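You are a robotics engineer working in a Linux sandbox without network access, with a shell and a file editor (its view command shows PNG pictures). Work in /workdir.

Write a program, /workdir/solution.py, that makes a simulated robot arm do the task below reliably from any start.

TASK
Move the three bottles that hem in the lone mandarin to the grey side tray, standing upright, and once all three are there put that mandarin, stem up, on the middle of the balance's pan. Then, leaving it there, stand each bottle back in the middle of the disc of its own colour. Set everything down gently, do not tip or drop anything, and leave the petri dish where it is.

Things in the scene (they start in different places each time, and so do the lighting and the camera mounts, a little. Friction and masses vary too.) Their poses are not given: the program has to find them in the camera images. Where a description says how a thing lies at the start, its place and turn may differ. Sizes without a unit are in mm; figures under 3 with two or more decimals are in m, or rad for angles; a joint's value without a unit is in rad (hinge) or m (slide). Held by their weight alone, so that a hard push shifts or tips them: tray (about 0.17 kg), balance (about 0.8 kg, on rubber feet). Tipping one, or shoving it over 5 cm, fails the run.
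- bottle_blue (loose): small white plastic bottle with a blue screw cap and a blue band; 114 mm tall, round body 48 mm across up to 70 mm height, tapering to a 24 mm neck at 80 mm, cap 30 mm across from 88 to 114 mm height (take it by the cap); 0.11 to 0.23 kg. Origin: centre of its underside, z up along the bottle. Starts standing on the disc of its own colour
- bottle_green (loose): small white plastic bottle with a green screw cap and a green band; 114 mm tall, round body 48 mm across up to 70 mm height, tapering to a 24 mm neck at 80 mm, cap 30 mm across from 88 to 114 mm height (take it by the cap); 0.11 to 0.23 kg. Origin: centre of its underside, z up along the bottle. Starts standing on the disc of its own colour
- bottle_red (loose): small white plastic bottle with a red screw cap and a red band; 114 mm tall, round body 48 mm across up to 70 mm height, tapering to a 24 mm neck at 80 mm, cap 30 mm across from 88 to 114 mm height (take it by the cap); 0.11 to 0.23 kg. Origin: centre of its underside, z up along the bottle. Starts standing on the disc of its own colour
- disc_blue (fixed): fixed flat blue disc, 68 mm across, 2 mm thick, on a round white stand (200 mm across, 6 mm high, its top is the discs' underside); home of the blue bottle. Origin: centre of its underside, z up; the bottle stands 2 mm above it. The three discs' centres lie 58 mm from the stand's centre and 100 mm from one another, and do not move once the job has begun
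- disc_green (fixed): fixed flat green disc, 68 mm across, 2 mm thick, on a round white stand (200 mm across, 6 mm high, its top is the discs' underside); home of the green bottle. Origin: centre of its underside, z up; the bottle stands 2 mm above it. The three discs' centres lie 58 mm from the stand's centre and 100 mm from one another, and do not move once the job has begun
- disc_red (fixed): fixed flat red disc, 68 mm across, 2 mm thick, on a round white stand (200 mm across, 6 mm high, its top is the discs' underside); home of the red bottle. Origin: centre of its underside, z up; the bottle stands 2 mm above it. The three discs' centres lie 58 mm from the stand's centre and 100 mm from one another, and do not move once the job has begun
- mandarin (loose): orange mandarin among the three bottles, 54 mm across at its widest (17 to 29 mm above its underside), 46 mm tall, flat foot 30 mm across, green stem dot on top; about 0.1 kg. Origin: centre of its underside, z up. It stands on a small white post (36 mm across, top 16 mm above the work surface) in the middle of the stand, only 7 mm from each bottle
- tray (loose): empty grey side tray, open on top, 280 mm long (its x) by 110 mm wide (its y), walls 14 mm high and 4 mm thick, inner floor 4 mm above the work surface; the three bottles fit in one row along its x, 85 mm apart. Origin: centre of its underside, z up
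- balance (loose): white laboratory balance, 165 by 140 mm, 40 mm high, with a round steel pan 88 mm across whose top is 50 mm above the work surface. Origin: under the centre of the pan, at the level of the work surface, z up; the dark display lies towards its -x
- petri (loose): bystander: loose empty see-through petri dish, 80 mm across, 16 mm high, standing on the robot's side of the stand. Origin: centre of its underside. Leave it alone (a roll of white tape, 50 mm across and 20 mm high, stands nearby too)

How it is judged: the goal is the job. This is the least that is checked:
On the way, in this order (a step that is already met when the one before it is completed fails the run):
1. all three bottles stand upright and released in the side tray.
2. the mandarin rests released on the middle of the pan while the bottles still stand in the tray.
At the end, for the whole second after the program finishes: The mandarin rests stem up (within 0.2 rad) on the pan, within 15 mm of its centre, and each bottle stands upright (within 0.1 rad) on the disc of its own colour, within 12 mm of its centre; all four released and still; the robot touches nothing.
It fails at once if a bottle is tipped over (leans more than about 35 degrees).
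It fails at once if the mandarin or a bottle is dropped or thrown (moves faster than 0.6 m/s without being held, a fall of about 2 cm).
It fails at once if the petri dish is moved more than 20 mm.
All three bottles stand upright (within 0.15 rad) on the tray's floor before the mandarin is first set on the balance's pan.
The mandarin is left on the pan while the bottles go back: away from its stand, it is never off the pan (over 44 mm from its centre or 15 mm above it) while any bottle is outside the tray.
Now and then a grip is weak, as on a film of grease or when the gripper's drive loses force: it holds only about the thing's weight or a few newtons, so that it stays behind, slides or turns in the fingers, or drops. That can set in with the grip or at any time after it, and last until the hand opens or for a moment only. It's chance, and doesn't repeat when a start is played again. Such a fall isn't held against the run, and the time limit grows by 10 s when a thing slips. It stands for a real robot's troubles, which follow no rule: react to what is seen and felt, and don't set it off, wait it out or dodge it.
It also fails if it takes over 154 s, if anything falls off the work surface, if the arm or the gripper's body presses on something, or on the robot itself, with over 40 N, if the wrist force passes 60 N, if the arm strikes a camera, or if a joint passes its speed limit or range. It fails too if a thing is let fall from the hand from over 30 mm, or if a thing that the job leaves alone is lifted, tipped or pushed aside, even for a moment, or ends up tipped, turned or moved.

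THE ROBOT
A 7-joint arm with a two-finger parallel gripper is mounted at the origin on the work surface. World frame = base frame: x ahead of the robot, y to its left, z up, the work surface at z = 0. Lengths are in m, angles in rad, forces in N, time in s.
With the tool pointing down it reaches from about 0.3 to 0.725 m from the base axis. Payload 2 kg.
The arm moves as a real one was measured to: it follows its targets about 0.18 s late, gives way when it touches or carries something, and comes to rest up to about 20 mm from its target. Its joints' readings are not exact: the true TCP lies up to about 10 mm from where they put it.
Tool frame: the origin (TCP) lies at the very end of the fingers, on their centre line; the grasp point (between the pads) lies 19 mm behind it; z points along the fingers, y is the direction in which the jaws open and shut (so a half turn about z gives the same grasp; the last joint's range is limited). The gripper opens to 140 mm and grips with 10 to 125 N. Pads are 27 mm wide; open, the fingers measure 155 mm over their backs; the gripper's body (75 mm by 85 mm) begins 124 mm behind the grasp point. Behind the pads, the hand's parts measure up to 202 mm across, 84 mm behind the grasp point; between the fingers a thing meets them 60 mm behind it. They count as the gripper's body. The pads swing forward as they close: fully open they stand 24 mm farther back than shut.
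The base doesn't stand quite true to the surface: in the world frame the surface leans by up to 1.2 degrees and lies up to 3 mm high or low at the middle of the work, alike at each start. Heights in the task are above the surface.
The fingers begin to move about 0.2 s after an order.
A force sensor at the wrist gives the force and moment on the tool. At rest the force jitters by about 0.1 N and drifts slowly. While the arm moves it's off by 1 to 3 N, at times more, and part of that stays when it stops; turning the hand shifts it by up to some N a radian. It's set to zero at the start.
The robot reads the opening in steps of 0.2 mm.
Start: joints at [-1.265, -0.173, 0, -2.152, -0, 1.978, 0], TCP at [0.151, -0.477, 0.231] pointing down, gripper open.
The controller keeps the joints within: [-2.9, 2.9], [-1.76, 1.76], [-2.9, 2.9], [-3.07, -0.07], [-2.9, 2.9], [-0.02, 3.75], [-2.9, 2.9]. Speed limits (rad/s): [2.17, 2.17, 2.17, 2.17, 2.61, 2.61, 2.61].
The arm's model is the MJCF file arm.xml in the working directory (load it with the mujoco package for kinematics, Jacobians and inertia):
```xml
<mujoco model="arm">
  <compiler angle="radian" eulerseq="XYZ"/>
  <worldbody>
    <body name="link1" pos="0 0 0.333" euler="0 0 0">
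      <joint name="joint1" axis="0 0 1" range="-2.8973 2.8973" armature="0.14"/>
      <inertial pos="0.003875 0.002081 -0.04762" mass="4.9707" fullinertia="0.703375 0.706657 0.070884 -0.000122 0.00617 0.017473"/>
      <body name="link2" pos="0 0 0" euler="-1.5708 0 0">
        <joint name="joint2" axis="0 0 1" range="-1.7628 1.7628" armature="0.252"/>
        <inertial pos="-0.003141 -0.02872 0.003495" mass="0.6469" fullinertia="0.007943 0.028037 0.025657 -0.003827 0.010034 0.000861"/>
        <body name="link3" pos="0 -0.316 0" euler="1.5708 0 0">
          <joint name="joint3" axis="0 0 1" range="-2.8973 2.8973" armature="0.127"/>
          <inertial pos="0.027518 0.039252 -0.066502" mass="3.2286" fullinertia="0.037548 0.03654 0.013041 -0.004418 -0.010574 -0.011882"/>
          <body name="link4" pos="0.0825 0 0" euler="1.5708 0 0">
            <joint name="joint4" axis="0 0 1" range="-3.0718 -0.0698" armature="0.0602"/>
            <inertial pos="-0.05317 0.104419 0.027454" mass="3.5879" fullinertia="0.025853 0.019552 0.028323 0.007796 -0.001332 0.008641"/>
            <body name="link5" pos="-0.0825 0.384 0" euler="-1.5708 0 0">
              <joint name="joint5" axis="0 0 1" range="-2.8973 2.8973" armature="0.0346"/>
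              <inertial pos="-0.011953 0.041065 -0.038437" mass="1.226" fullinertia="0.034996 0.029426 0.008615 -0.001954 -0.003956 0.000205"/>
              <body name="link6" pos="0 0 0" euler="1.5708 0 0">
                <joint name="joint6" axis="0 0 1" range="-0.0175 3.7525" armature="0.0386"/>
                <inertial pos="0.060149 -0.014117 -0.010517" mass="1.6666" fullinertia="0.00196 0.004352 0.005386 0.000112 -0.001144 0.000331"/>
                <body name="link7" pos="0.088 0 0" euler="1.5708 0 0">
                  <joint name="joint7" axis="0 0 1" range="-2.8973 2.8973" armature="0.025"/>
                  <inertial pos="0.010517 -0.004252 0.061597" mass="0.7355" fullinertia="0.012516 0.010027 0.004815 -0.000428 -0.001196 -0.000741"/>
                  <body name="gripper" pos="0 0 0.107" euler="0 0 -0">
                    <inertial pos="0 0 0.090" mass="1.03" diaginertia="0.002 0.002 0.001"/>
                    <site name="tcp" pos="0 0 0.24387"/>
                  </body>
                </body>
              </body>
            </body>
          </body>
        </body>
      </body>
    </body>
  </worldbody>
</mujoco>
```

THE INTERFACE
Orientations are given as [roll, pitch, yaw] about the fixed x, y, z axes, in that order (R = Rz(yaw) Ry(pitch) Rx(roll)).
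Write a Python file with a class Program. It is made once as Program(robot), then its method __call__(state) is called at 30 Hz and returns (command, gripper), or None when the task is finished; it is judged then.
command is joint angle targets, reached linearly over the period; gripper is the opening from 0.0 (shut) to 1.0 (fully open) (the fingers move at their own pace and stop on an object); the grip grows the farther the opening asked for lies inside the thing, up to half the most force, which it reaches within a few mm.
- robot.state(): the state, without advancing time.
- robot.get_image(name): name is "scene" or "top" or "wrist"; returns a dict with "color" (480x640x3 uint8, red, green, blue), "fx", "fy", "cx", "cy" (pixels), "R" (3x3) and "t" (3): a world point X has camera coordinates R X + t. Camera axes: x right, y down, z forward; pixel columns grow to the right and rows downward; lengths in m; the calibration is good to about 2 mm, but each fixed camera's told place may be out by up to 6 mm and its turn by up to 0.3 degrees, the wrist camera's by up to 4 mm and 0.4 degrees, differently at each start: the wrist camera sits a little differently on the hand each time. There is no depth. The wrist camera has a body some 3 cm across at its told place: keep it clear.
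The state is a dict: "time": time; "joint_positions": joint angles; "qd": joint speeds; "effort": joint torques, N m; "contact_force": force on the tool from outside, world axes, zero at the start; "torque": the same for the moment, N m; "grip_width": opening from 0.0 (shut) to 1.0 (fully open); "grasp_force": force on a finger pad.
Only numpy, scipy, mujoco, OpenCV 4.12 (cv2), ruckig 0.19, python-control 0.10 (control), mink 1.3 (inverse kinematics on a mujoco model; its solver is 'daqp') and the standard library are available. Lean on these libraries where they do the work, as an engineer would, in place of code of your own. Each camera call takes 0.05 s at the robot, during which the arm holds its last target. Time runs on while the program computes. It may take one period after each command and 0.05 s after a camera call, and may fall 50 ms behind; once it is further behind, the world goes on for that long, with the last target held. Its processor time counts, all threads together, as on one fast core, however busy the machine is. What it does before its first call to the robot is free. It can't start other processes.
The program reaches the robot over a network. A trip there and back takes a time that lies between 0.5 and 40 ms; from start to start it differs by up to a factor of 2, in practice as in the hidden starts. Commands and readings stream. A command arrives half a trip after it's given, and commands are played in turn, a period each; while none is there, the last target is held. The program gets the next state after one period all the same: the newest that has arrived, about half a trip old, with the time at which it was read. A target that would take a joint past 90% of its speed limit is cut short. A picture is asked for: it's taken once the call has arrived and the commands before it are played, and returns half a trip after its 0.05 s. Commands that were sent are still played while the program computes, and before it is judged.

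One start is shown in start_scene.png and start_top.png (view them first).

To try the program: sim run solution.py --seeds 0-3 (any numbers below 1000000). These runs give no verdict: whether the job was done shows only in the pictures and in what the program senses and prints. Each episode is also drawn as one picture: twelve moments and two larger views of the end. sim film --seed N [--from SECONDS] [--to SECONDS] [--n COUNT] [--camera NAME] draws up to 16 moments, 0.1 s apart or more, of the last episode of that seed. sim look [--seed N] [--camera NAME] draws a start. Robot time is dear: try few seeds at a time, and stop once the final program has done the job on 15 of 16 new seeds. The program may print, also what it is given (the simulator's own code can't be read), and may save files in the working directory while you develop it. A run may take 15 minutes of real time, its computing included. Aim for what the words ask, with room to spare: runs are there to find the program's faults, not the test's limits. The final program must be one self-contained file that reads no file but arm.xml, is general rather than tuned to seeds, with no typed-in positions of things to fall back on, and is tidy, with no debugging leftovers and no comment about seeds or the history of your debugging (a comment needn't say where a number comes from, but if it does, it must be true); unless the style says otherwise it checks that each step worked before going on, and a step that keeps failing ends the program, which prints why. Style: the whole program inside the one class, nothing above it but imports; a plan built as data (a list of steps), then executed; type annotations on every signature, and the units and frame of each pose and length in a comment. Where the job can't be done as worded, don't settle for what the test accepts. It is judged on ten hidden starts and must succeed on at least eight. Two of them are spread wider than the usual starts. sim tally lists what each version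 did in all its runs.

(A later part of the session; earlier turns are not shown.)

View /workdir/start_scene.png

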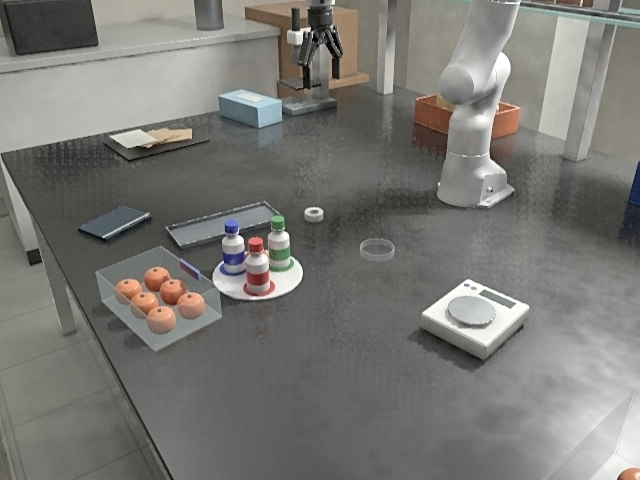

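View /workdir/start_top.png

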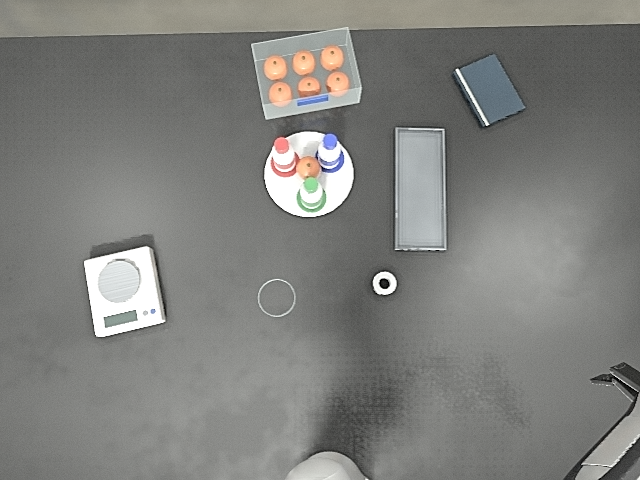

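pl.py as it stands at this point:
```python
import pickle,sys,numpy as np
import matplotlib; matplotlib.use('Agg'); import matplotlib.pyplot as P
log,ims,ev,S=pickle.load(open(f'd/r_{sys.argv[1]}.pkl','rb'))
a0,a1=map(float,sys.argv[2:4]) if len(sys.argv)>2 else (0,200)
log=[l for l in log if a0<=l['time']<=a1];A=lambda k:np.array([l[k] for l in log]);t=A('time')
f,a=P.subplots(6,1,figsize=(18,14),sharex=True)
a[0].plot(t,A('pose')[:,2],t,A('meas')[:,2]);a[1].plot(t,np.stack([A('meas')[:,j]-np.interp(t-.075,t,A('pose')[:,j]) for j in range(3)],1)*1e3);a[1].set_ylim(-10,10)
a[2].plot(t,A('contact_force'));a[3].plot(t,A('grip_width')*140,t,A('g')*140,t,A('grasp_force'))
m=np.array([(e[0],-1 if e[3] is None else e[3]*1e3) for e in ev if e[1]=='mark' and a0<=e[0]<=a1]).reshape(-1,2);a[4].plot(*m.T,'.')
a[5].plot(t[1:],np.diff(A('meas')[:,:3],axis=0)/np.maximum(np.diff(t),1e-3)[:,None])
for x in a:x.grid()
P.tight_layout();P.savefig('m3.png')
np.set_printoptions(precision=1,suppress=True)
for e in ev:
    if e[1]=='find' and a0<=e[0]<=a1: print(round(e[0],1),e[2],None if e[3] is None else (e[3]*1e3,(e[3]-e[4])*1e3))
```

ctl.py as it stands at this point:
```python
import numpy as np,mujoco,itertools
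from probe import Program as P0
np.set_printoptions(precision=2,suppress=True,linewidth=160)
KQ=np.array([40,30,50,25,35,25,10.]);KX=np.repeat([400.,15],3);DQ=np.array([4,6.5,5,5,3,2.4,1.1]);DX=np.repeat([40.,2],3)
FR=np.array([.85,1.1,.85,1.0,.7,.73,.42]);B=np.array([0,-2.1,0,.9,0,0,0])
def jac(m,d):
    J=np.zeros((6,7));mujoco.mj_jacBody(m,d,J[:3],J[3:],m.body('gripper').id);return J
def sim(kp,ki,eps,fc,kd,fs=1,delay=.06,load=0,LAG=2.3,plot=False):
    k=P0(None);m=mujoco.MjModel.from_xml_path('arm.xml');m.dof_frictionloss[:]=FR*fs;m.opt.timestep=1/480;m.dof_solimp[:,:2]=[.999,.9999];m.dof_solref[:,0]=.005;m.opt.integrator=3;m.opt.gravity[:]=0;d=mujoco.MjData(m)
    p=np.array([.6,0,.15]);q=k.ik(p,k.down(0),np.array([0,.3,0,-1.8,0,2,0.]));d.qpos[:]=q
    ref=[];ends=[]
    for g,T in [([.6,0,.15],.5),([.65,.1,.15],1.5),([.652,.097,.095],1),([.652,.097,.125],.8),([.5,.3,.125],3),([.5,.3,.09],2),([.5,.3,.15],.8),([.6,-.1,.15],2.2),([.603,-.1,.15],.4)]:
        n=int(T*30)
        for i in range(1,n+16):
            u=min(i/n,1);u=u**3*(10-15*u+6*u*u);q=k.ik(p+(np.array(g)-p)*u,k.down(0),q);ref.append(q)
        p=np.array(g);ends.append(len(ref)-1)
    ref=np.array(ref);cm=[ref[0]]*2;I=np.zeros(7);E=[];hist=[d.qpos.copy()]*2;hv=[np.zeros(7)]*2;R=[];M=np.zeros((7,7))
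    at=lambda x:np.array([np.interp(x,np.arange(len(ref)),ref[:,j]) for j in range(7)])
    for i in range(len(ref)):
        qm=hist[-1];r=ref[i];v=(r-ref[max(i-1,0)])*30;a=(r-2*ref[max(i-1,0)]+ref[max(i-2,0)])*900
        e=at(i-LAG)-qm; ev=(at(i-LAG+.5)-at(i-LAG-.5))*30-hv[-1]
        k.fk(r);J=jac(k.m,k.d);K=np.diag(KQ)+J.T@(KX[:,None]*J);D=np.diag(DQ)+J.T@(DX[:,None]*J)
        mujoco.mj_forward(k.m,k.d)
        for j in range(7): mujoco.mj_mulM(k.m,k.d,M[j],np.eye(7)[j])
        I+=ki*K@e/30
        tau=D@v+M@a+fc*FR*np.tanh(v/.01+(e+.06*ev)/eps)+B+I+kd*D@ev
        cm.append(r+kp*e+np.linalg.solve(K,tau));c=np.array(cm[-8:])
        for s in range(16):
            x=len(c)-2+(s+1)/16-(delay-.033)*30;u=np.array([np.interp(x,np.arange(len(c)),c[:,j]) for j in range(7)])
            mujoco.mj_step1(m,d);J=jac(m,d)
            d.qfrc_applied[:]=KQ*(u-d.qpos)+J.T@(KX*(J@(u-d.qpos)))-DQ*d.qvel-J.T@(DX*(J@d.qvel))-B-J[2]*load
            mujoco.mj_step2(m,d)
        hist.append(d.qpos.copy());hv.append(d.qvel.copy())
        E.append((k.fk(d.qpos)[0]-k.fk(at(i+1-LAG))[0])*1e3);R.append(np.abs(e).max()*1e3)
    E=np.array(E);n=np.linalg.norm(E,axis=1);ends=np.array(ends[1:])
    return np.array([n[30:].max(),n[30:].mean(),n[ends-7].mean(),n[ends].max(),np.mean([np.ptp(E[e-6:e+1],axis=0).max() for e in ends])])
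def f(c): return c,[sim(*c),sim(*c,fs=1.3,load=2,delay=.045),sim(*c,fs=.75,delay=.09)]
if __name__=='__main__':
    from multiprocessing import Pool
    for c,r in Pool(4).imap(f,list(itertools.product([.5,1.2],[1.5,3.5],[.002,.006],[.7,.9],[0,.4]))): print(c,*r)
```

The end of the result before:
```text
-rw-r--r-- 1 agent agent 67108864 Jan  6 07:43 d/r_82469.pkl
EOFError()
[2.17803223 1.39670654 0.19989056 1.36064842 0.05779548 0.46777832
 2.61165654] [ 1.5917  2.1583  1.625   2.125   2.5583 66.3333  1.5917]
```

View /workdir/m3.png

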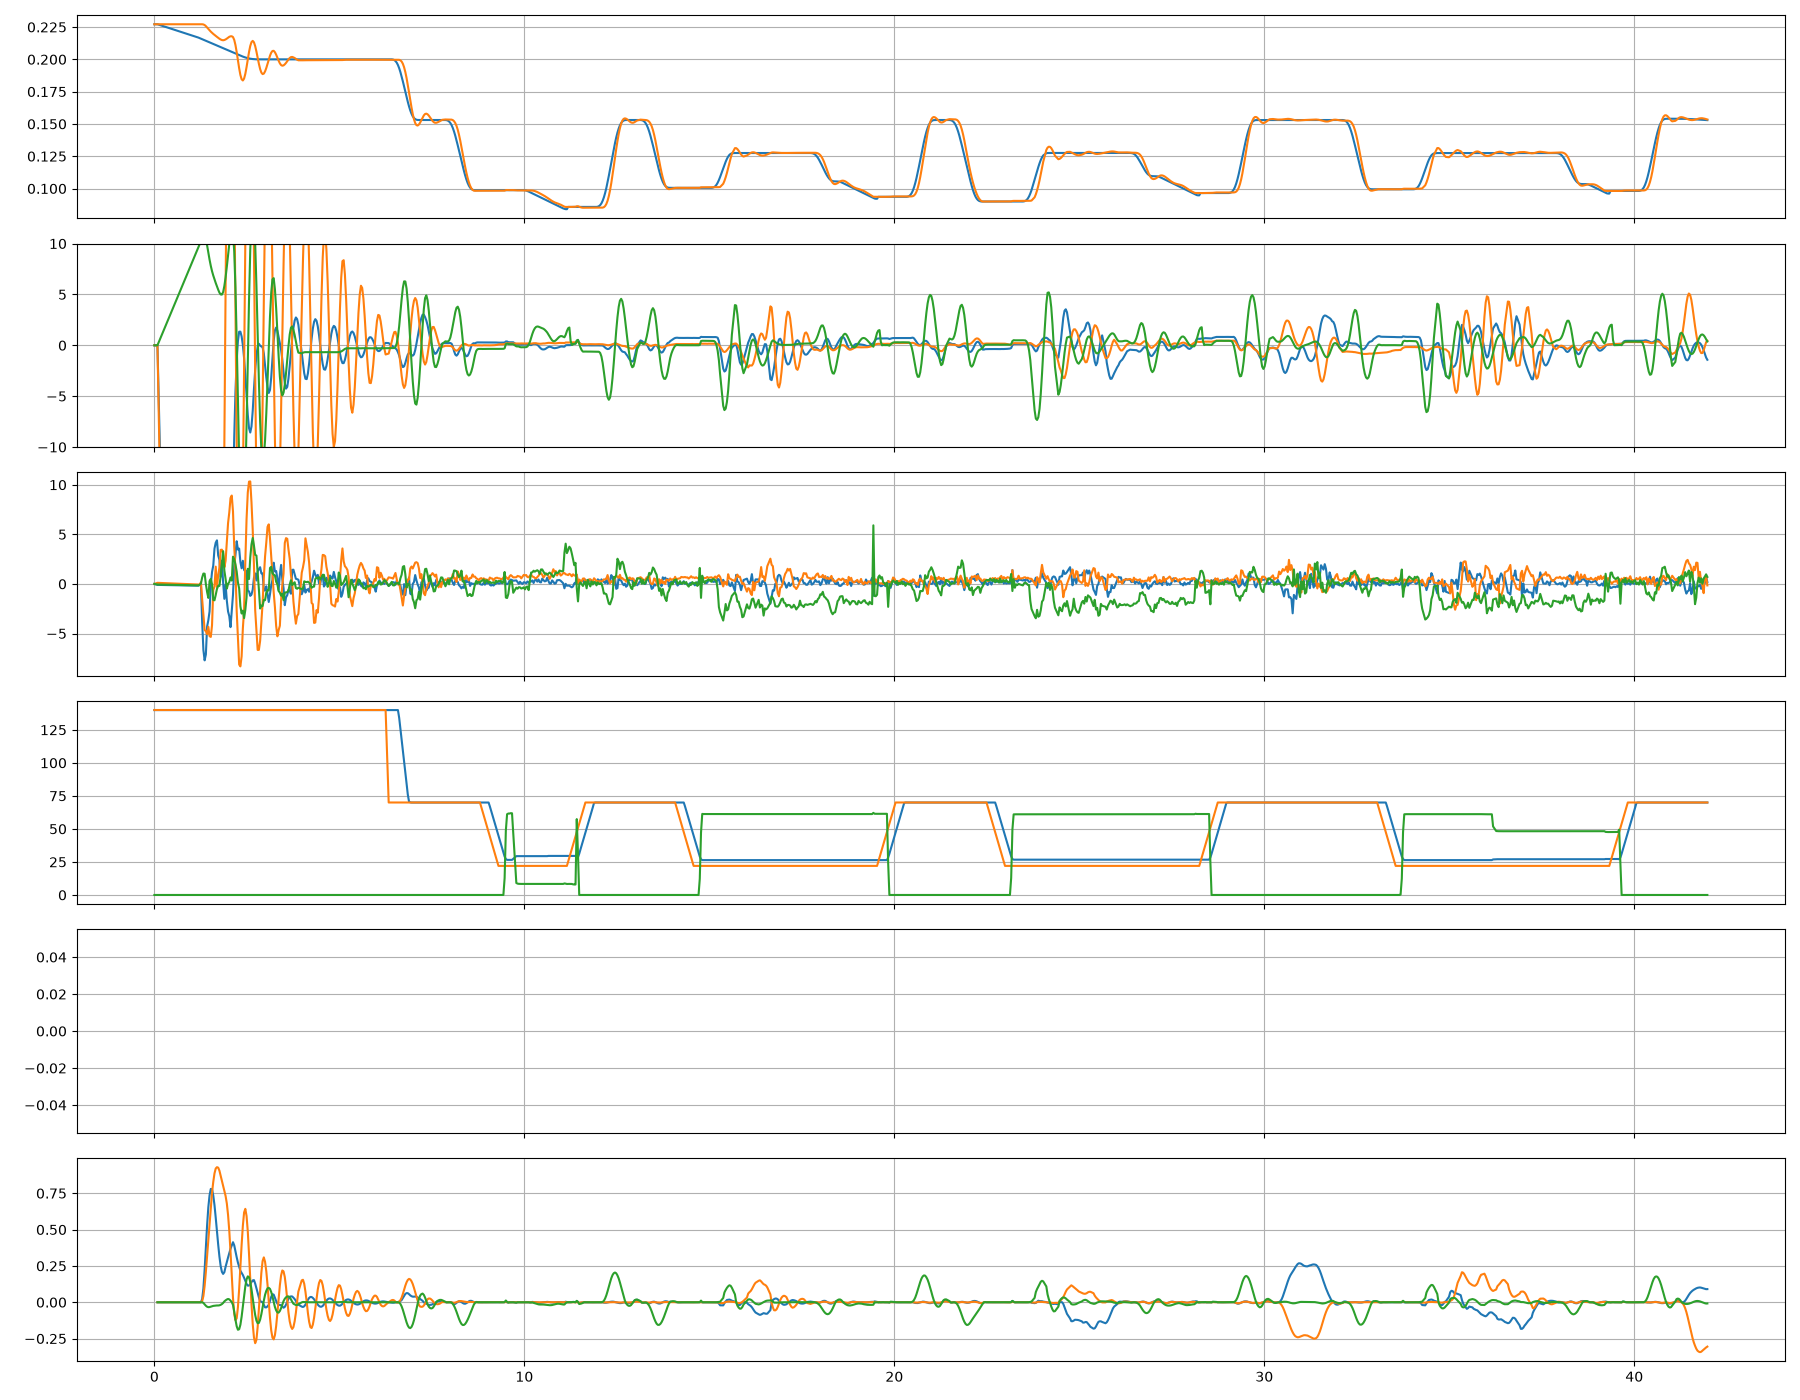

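```bash
cd /workdir; cat > dl.py <<'E'
import pickle,sys,numpy as np,mujoco
from ctl import *
log=pickle.load(open(f'd/r_{sys.argv[1]}.pkl','rb'))[0];A=lambda k:np.array([l[k] for l in log]);t=A('time');q,c,qd,ef=A('joint_positions'),A('cmd'),A('qd'),A('effort')
m=mujoco.MjModel.from_xml_path('arm.xml');d=mujoco.MjData(m);K=[];r=[]
for a,b,e in zip(q,qd,ef):
    d.qpos[:]=a;d.qvel[:]=b;mujoco.mj_forward(m,d);J=jac(m,d);K.append(np.diag(KQ)+J.T@(KX[:,None]*J));r.append(e-d.qfrc_bias+(np.diag(DQ)+J.T@(DX[:,None]*J))@b)
u=q+np.linalg.solve(np.array(K),np.array(r)[...,None])[...,0]
ds=np.arange(0,.25,.004);o=[]
for t0 in np.arange(2,t[-1]-2,2):
    k=(t>t0)&(t<t0+2)
    if np.ptp(c[k],axis=0).max()<.1: continue
    e=[np.std(np.stack([np.interp(t[k]-x,t,c[:,j]) for j in range(7)],1)-u[k],axis=0)[[0,1,3]].sum() for x in ds];o.append((int(t0),round(float(ds[np.argmin(e)]),3)))
print(o);print(np.unique(np.diff(t).round(3),return_counts=True))
E
python dl.py 1; python pl.py 1 42 104
```

View /workdir/m3.png

```text
[(2, 0.1), (4, 0.104), (6, 0.1), (12, 0.092), (20, 0.096), (22, 0.1), (24, 0.104), (26, 0.104), (28, 0.096), (30, 0.096), (32, 0.096), (34, 0.104), (36, 0.104), (40, 0.096), (42, 0.096), (44, 0.1), (46, 0.112), (48, 0.1), (50, 0.1), (52, 0.096), (54, 0.096), (56, 0.096), (58, 0.096), (60, 0.096), (62, 0.104), (66, 0.096), (68, 0.096), (70, 0.1), (72, 0.104), (74, 0.1), (76, 0.104), (80, 0.096), (82, 0.096), (84, 0.1), (86, 0.104), (90, 0.1), (92, 0.1), (94, 0.104), (96, 0.1), (98, 0.1), (100, 0.096)]
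(array([0.03, 0.08, 0.09, 1.11]), array([2778,   85,   29,    1]))
```

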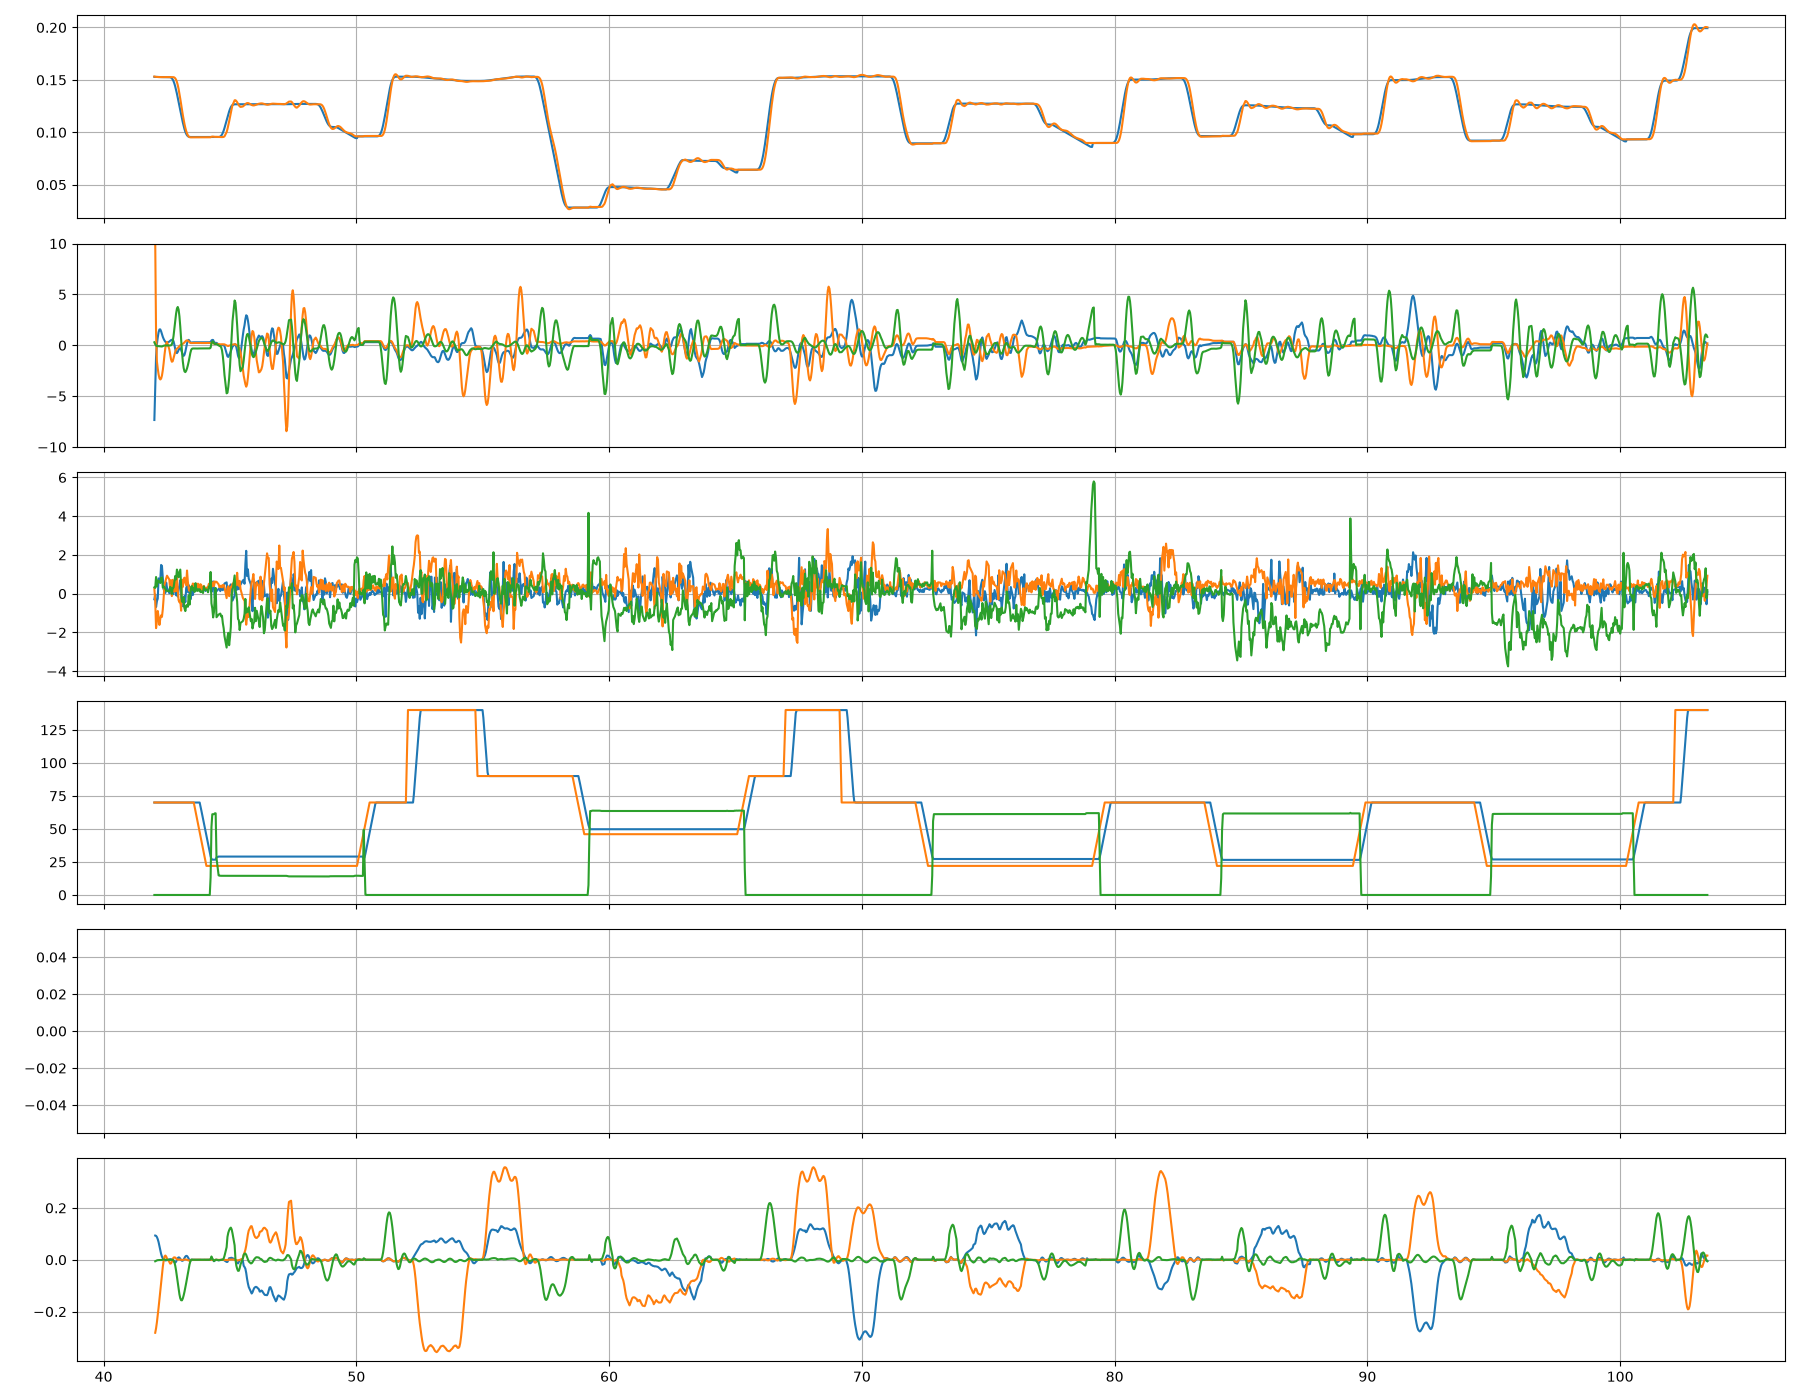

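```bash
cd /workdir; python - <<'E'
s=open('ctl.py').read()
s=s.replace("LAG=2.3","LAG=3.0").replace("[sim(*c),sim(*c,fs=1.3,load=2,delay=.045),sim(*c,fs=.75,delay=.09)]","[sim(*c,delay=.1),sim(*c,fs=1.2,load=2,delay=.08),sim(*c,fs=.8,delay=.13)]").replace("[.5,1.2],[1.5,3.5],[.002,.006],[.7,.9],[0,.4]","[0,.3,.6],[1.2,2.2],[.002,.005],[.8],[0,.25,.5]").replace("c=np.array(cm[-8:])","c=np.array(cm[-9:])")
open('ctl.py','w').write(s)
E
OMP_NUM_THREADS=1 python ctl.py
```

```text
(0, 1.2, 0.002, 0.8, 0) [4.67 0.97 0.61 0.91 0.09] [4.59 1.88 1.92 2.19 0.46] [6.04 2.06 1.51 3.02 0.14]
(0, 1.2, 0.002, 0.8, 0.25) [4.22 0.96 0.64 0.94 0.09] [4.64 1.88 1.99 2.48 0.41] [5.83 2.   1.56 3.24 0.17]
(0, 1.2, 0.002, 0.8, 0.5) [3.83 0.96 0.7  0.91 0.08] [4.63 1.87 2.05 2.74 0.37] [5.64 1.93 1.55 3.43 0.18]
(0, 1.2, 0.005, 0.8, 0) [5.01 1.08 0.68 1.19 0.03] [4.91 2.04 2.13 2.68 0.38] [6.1  2.26 2.06 3.06 0.15]
(0, 1.2, 0.005, 0.8, 0.25) [4.58 1.06 0.72 1.19 0.04] [4.71 2.03 2.19 2.89 0.34] [5.92 2.18 1.98 3.32 0.12]
(0, 1.2, 0.005, 0.8, 0.5) [4.22 1.08 0.79 1.19 0.05] [4.7  2.03 2.26 3.1  0.31] [5.73 2.09 1.88 3.56 0.15]
(0, 2.2, 0.002, 0.8, 0) [4.9  0.99 0.55 0.79 0.03] [4.87 1.65 1.39 1.17 0.52] [6.   1.79 1.09 1.07 0.26]
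(0, 2.2, 0.002, 0.8, 0.25) [4.5  0.91 0.52 0.75 0.06] [4.26 1.59 1.4  1.21 0.48] [5.81 1.75 1.17 1.47 0.2 ]
(0, 2.2, 0.002, 0.8, 0.5) [4.16 0.87 0.53 0.65 0.08] [3.95 1.56 1.43 1.27 0.47] [5.78 1.7  1.24 1.49 0.24]
(0, 2.2, 0.005, 0.8, 0) [5.09 1.1  0.7  1.16 0.05] [5.16 1.87 1.77 1.68 0.57] [5.88 1.97 1.68 1.72 0.37]
(0, 2.2, 0.005, 0.8, 0.25) [4.72 0.99 0.58 0.97 0.06] [4.77 1.78 1.75 1.52 0.51] [5.8  1.91 1.66 2.06 0.3 ]
(0, 2.2, 0.005, 0.8, 0.5) [4.37 0.94 0.55 0.86 0.06] [4.41 1.73 1.74 1.88 0.45] [5.76 1.83 1.69 1.94 0.31]
(0.3, 1.2, 0.002, 0.8, 0) [4.27 0.89 0.68 0.89 0.05] [3.74 1.6  1.65 1.95 0.29] [5.74 1.71 1.07 2.42 0.05]
(0.3, 1.2, 0.002, 0.8, 0.25) [3.89 0.86 0.67 0.88 0.06] [3.65 1.59 1.71 2.12 0.27] [5.47 1.68 1.19 2.6  0.05]
(0.3, 1.2, 0.002, 0.8, 0.5) [3.57 0.86 0.68 0.86 0.06] [3.62 1.58 1.75 2.26 0.25] [5.21 1.64 1.28 2.68 0.07]
(0.3, 1.2, 0.005, 0.8, 0) [4.5  0.96 0.67 0.97 0.03] [4.49 1.77 1.88 2.44 0.24] [5.8  1.89 1.49 2.78 0.06]
(0.3, 1.2, 0.005, 0.8, 0.25) [4.19 0.94 0.68 1.01 0.02] [4.14 1.75 1.94 2.56 0.23] [5.46 1.85 1.58 2.85 0.05]
(0.3, 1.2, 0.005, 0.8, 0.5) [3.9  0.95 0.75 1.09 0.02] [3.83 1.74 1.98 2.66 0.22] [5.2  1.78 1.53 2.91 0.07]
(0.3, 2.2, 0.002, 0.8, 0) [4.55 0.85 0.58 0.76 0.02] [4.21 1.37 1.18 1.14 0.31] [5.92 1.51 0.63 1.32 0.06]
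(0.3, 2.2, 0.002, 0.8, 0.25) [4.23 0.78 0.51 0.7  0.04] [3.9  1.35 1.22 1.25 0.31] [5.56 1.46 0.74 1.62 0.04]
(0.3, 2.2, 0.002, 0.8, 0.5) [3.88 0.74 0.5  0.62 0.08] [3.57 1.33 1.26 1.31 0.3 ] [5.35 1.44 0.92 1.69 0.09]
(0.3, 2.2, 0.005, 0.8, 0) [4.62 0.93 0.62 0.85 0.02] [4.7  1.57 1.45 1.5  0.31] [5.89 1.68 1.13 1.75 0.23]
(0.3, 2.2, 0.005, 0.8, 0.25) [4.33 0.83 0.54 0.84 0.02] [4.35 1.52 1.49 1.59 0.31] [5.54 1.65 1.27 1.84 0.15]
(0.3, 2.2, 0.005, 0.8, 0.5) [4.04 0.8  0.52 0.83 0.03] [4.09 1.5  1.53 1.7  0.29] [5.27 1.61 1.39 1.89 0.16]
(0.6, 1.2, 0.002, 0.8, 0) [3.93 0.86 0.77 0.93 0.09] [3.49 1.43 1.45 1.8  0.15] [5.45 1.56 1.24 1.87 0.4 ]
(0.6, 1.2, 0.002, 0.8, 0.25) [3.66 0.82 0.7  0.91 0.05] [3.16 1.41 1.51 1.94 0.15] [5.43 1.48 1.15 1.99 0.24]
(0.6, 1.2, 0.002, 0.8, 0.5) [3.37 0.8  0.69 0.87 0.04] [2.96 1.39 1.55 2.   0.15] [5.2  1.44 1.14 2.11 0.09]
(0.6, 1.2, 0.005, 0.8, 0) [4.19 0.94 0.78 1.09 0.03] [4.14 1.58 1.72 2.24 0.18] [5.74 1.67 1.38 2.4  0.14]
(0.6, 1.2, 0.005, 0.8, 0.25) [3.9  0.88 0.72 1.   0.02] [3.85 1.56 1.77 2.31 0.16] [5.47 1.61 1.37 2.41 0.06]
(0.6, 1.2, 0.005, 0.8, 0.5) [3.67 0.88 0.75 1.02 0.02] [3.57 1.54 1.8  2.37 0.15] [5.18 1.54 1.3  2.41 0.06]
(0.6, 2.2, 0.002, 0.8, 0) [4.28 0.84 0.7  0.78 0.11] [3.93 1.27 1.08 1.18 0.19] [5.6  1.44 1.07 1.49 0.51]
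(0.6, 2.2, 0.002, 0.8, 0.25) [4.04 0.76 0.61 0.73 0.06] [3.63 1.23 1.14 1.35 0.16] [5.49 1.36 0.93 1.59 0.31]
(0.6, 2.2, 0.002, 0.8, 0.5) [3.73 0.71 0.55 0.67 0.05] [3.35 1.21 1.18 1.39 0.17] [5.42 1.3  0.95 1.69 0.17]
(0.6, 2.2, 0.005, 0.8, 0) [4.44 0.92 0.71 1.02 0.01] [4.36 1.44 1.4  1.58 0.25] [5.85 1.53 1.3  1.72 0.42]
(0.6, 2.2, 0.005, 0.8, 0.25) [4.13 0.8  0.58 0.91 0.01] [4.1  1.4  1.45 1.6  0.23] [5.63 1.48 1.16 1.77 0.11]
(0.6, 2.2, 0.005, 0.8, 0.5) [3.9  0.77 0.57 0.89 0.02] [3.83 1.37 1.47 1.68 0.21] [5.34 1.43 1.2  1.82 0.1 ]
```

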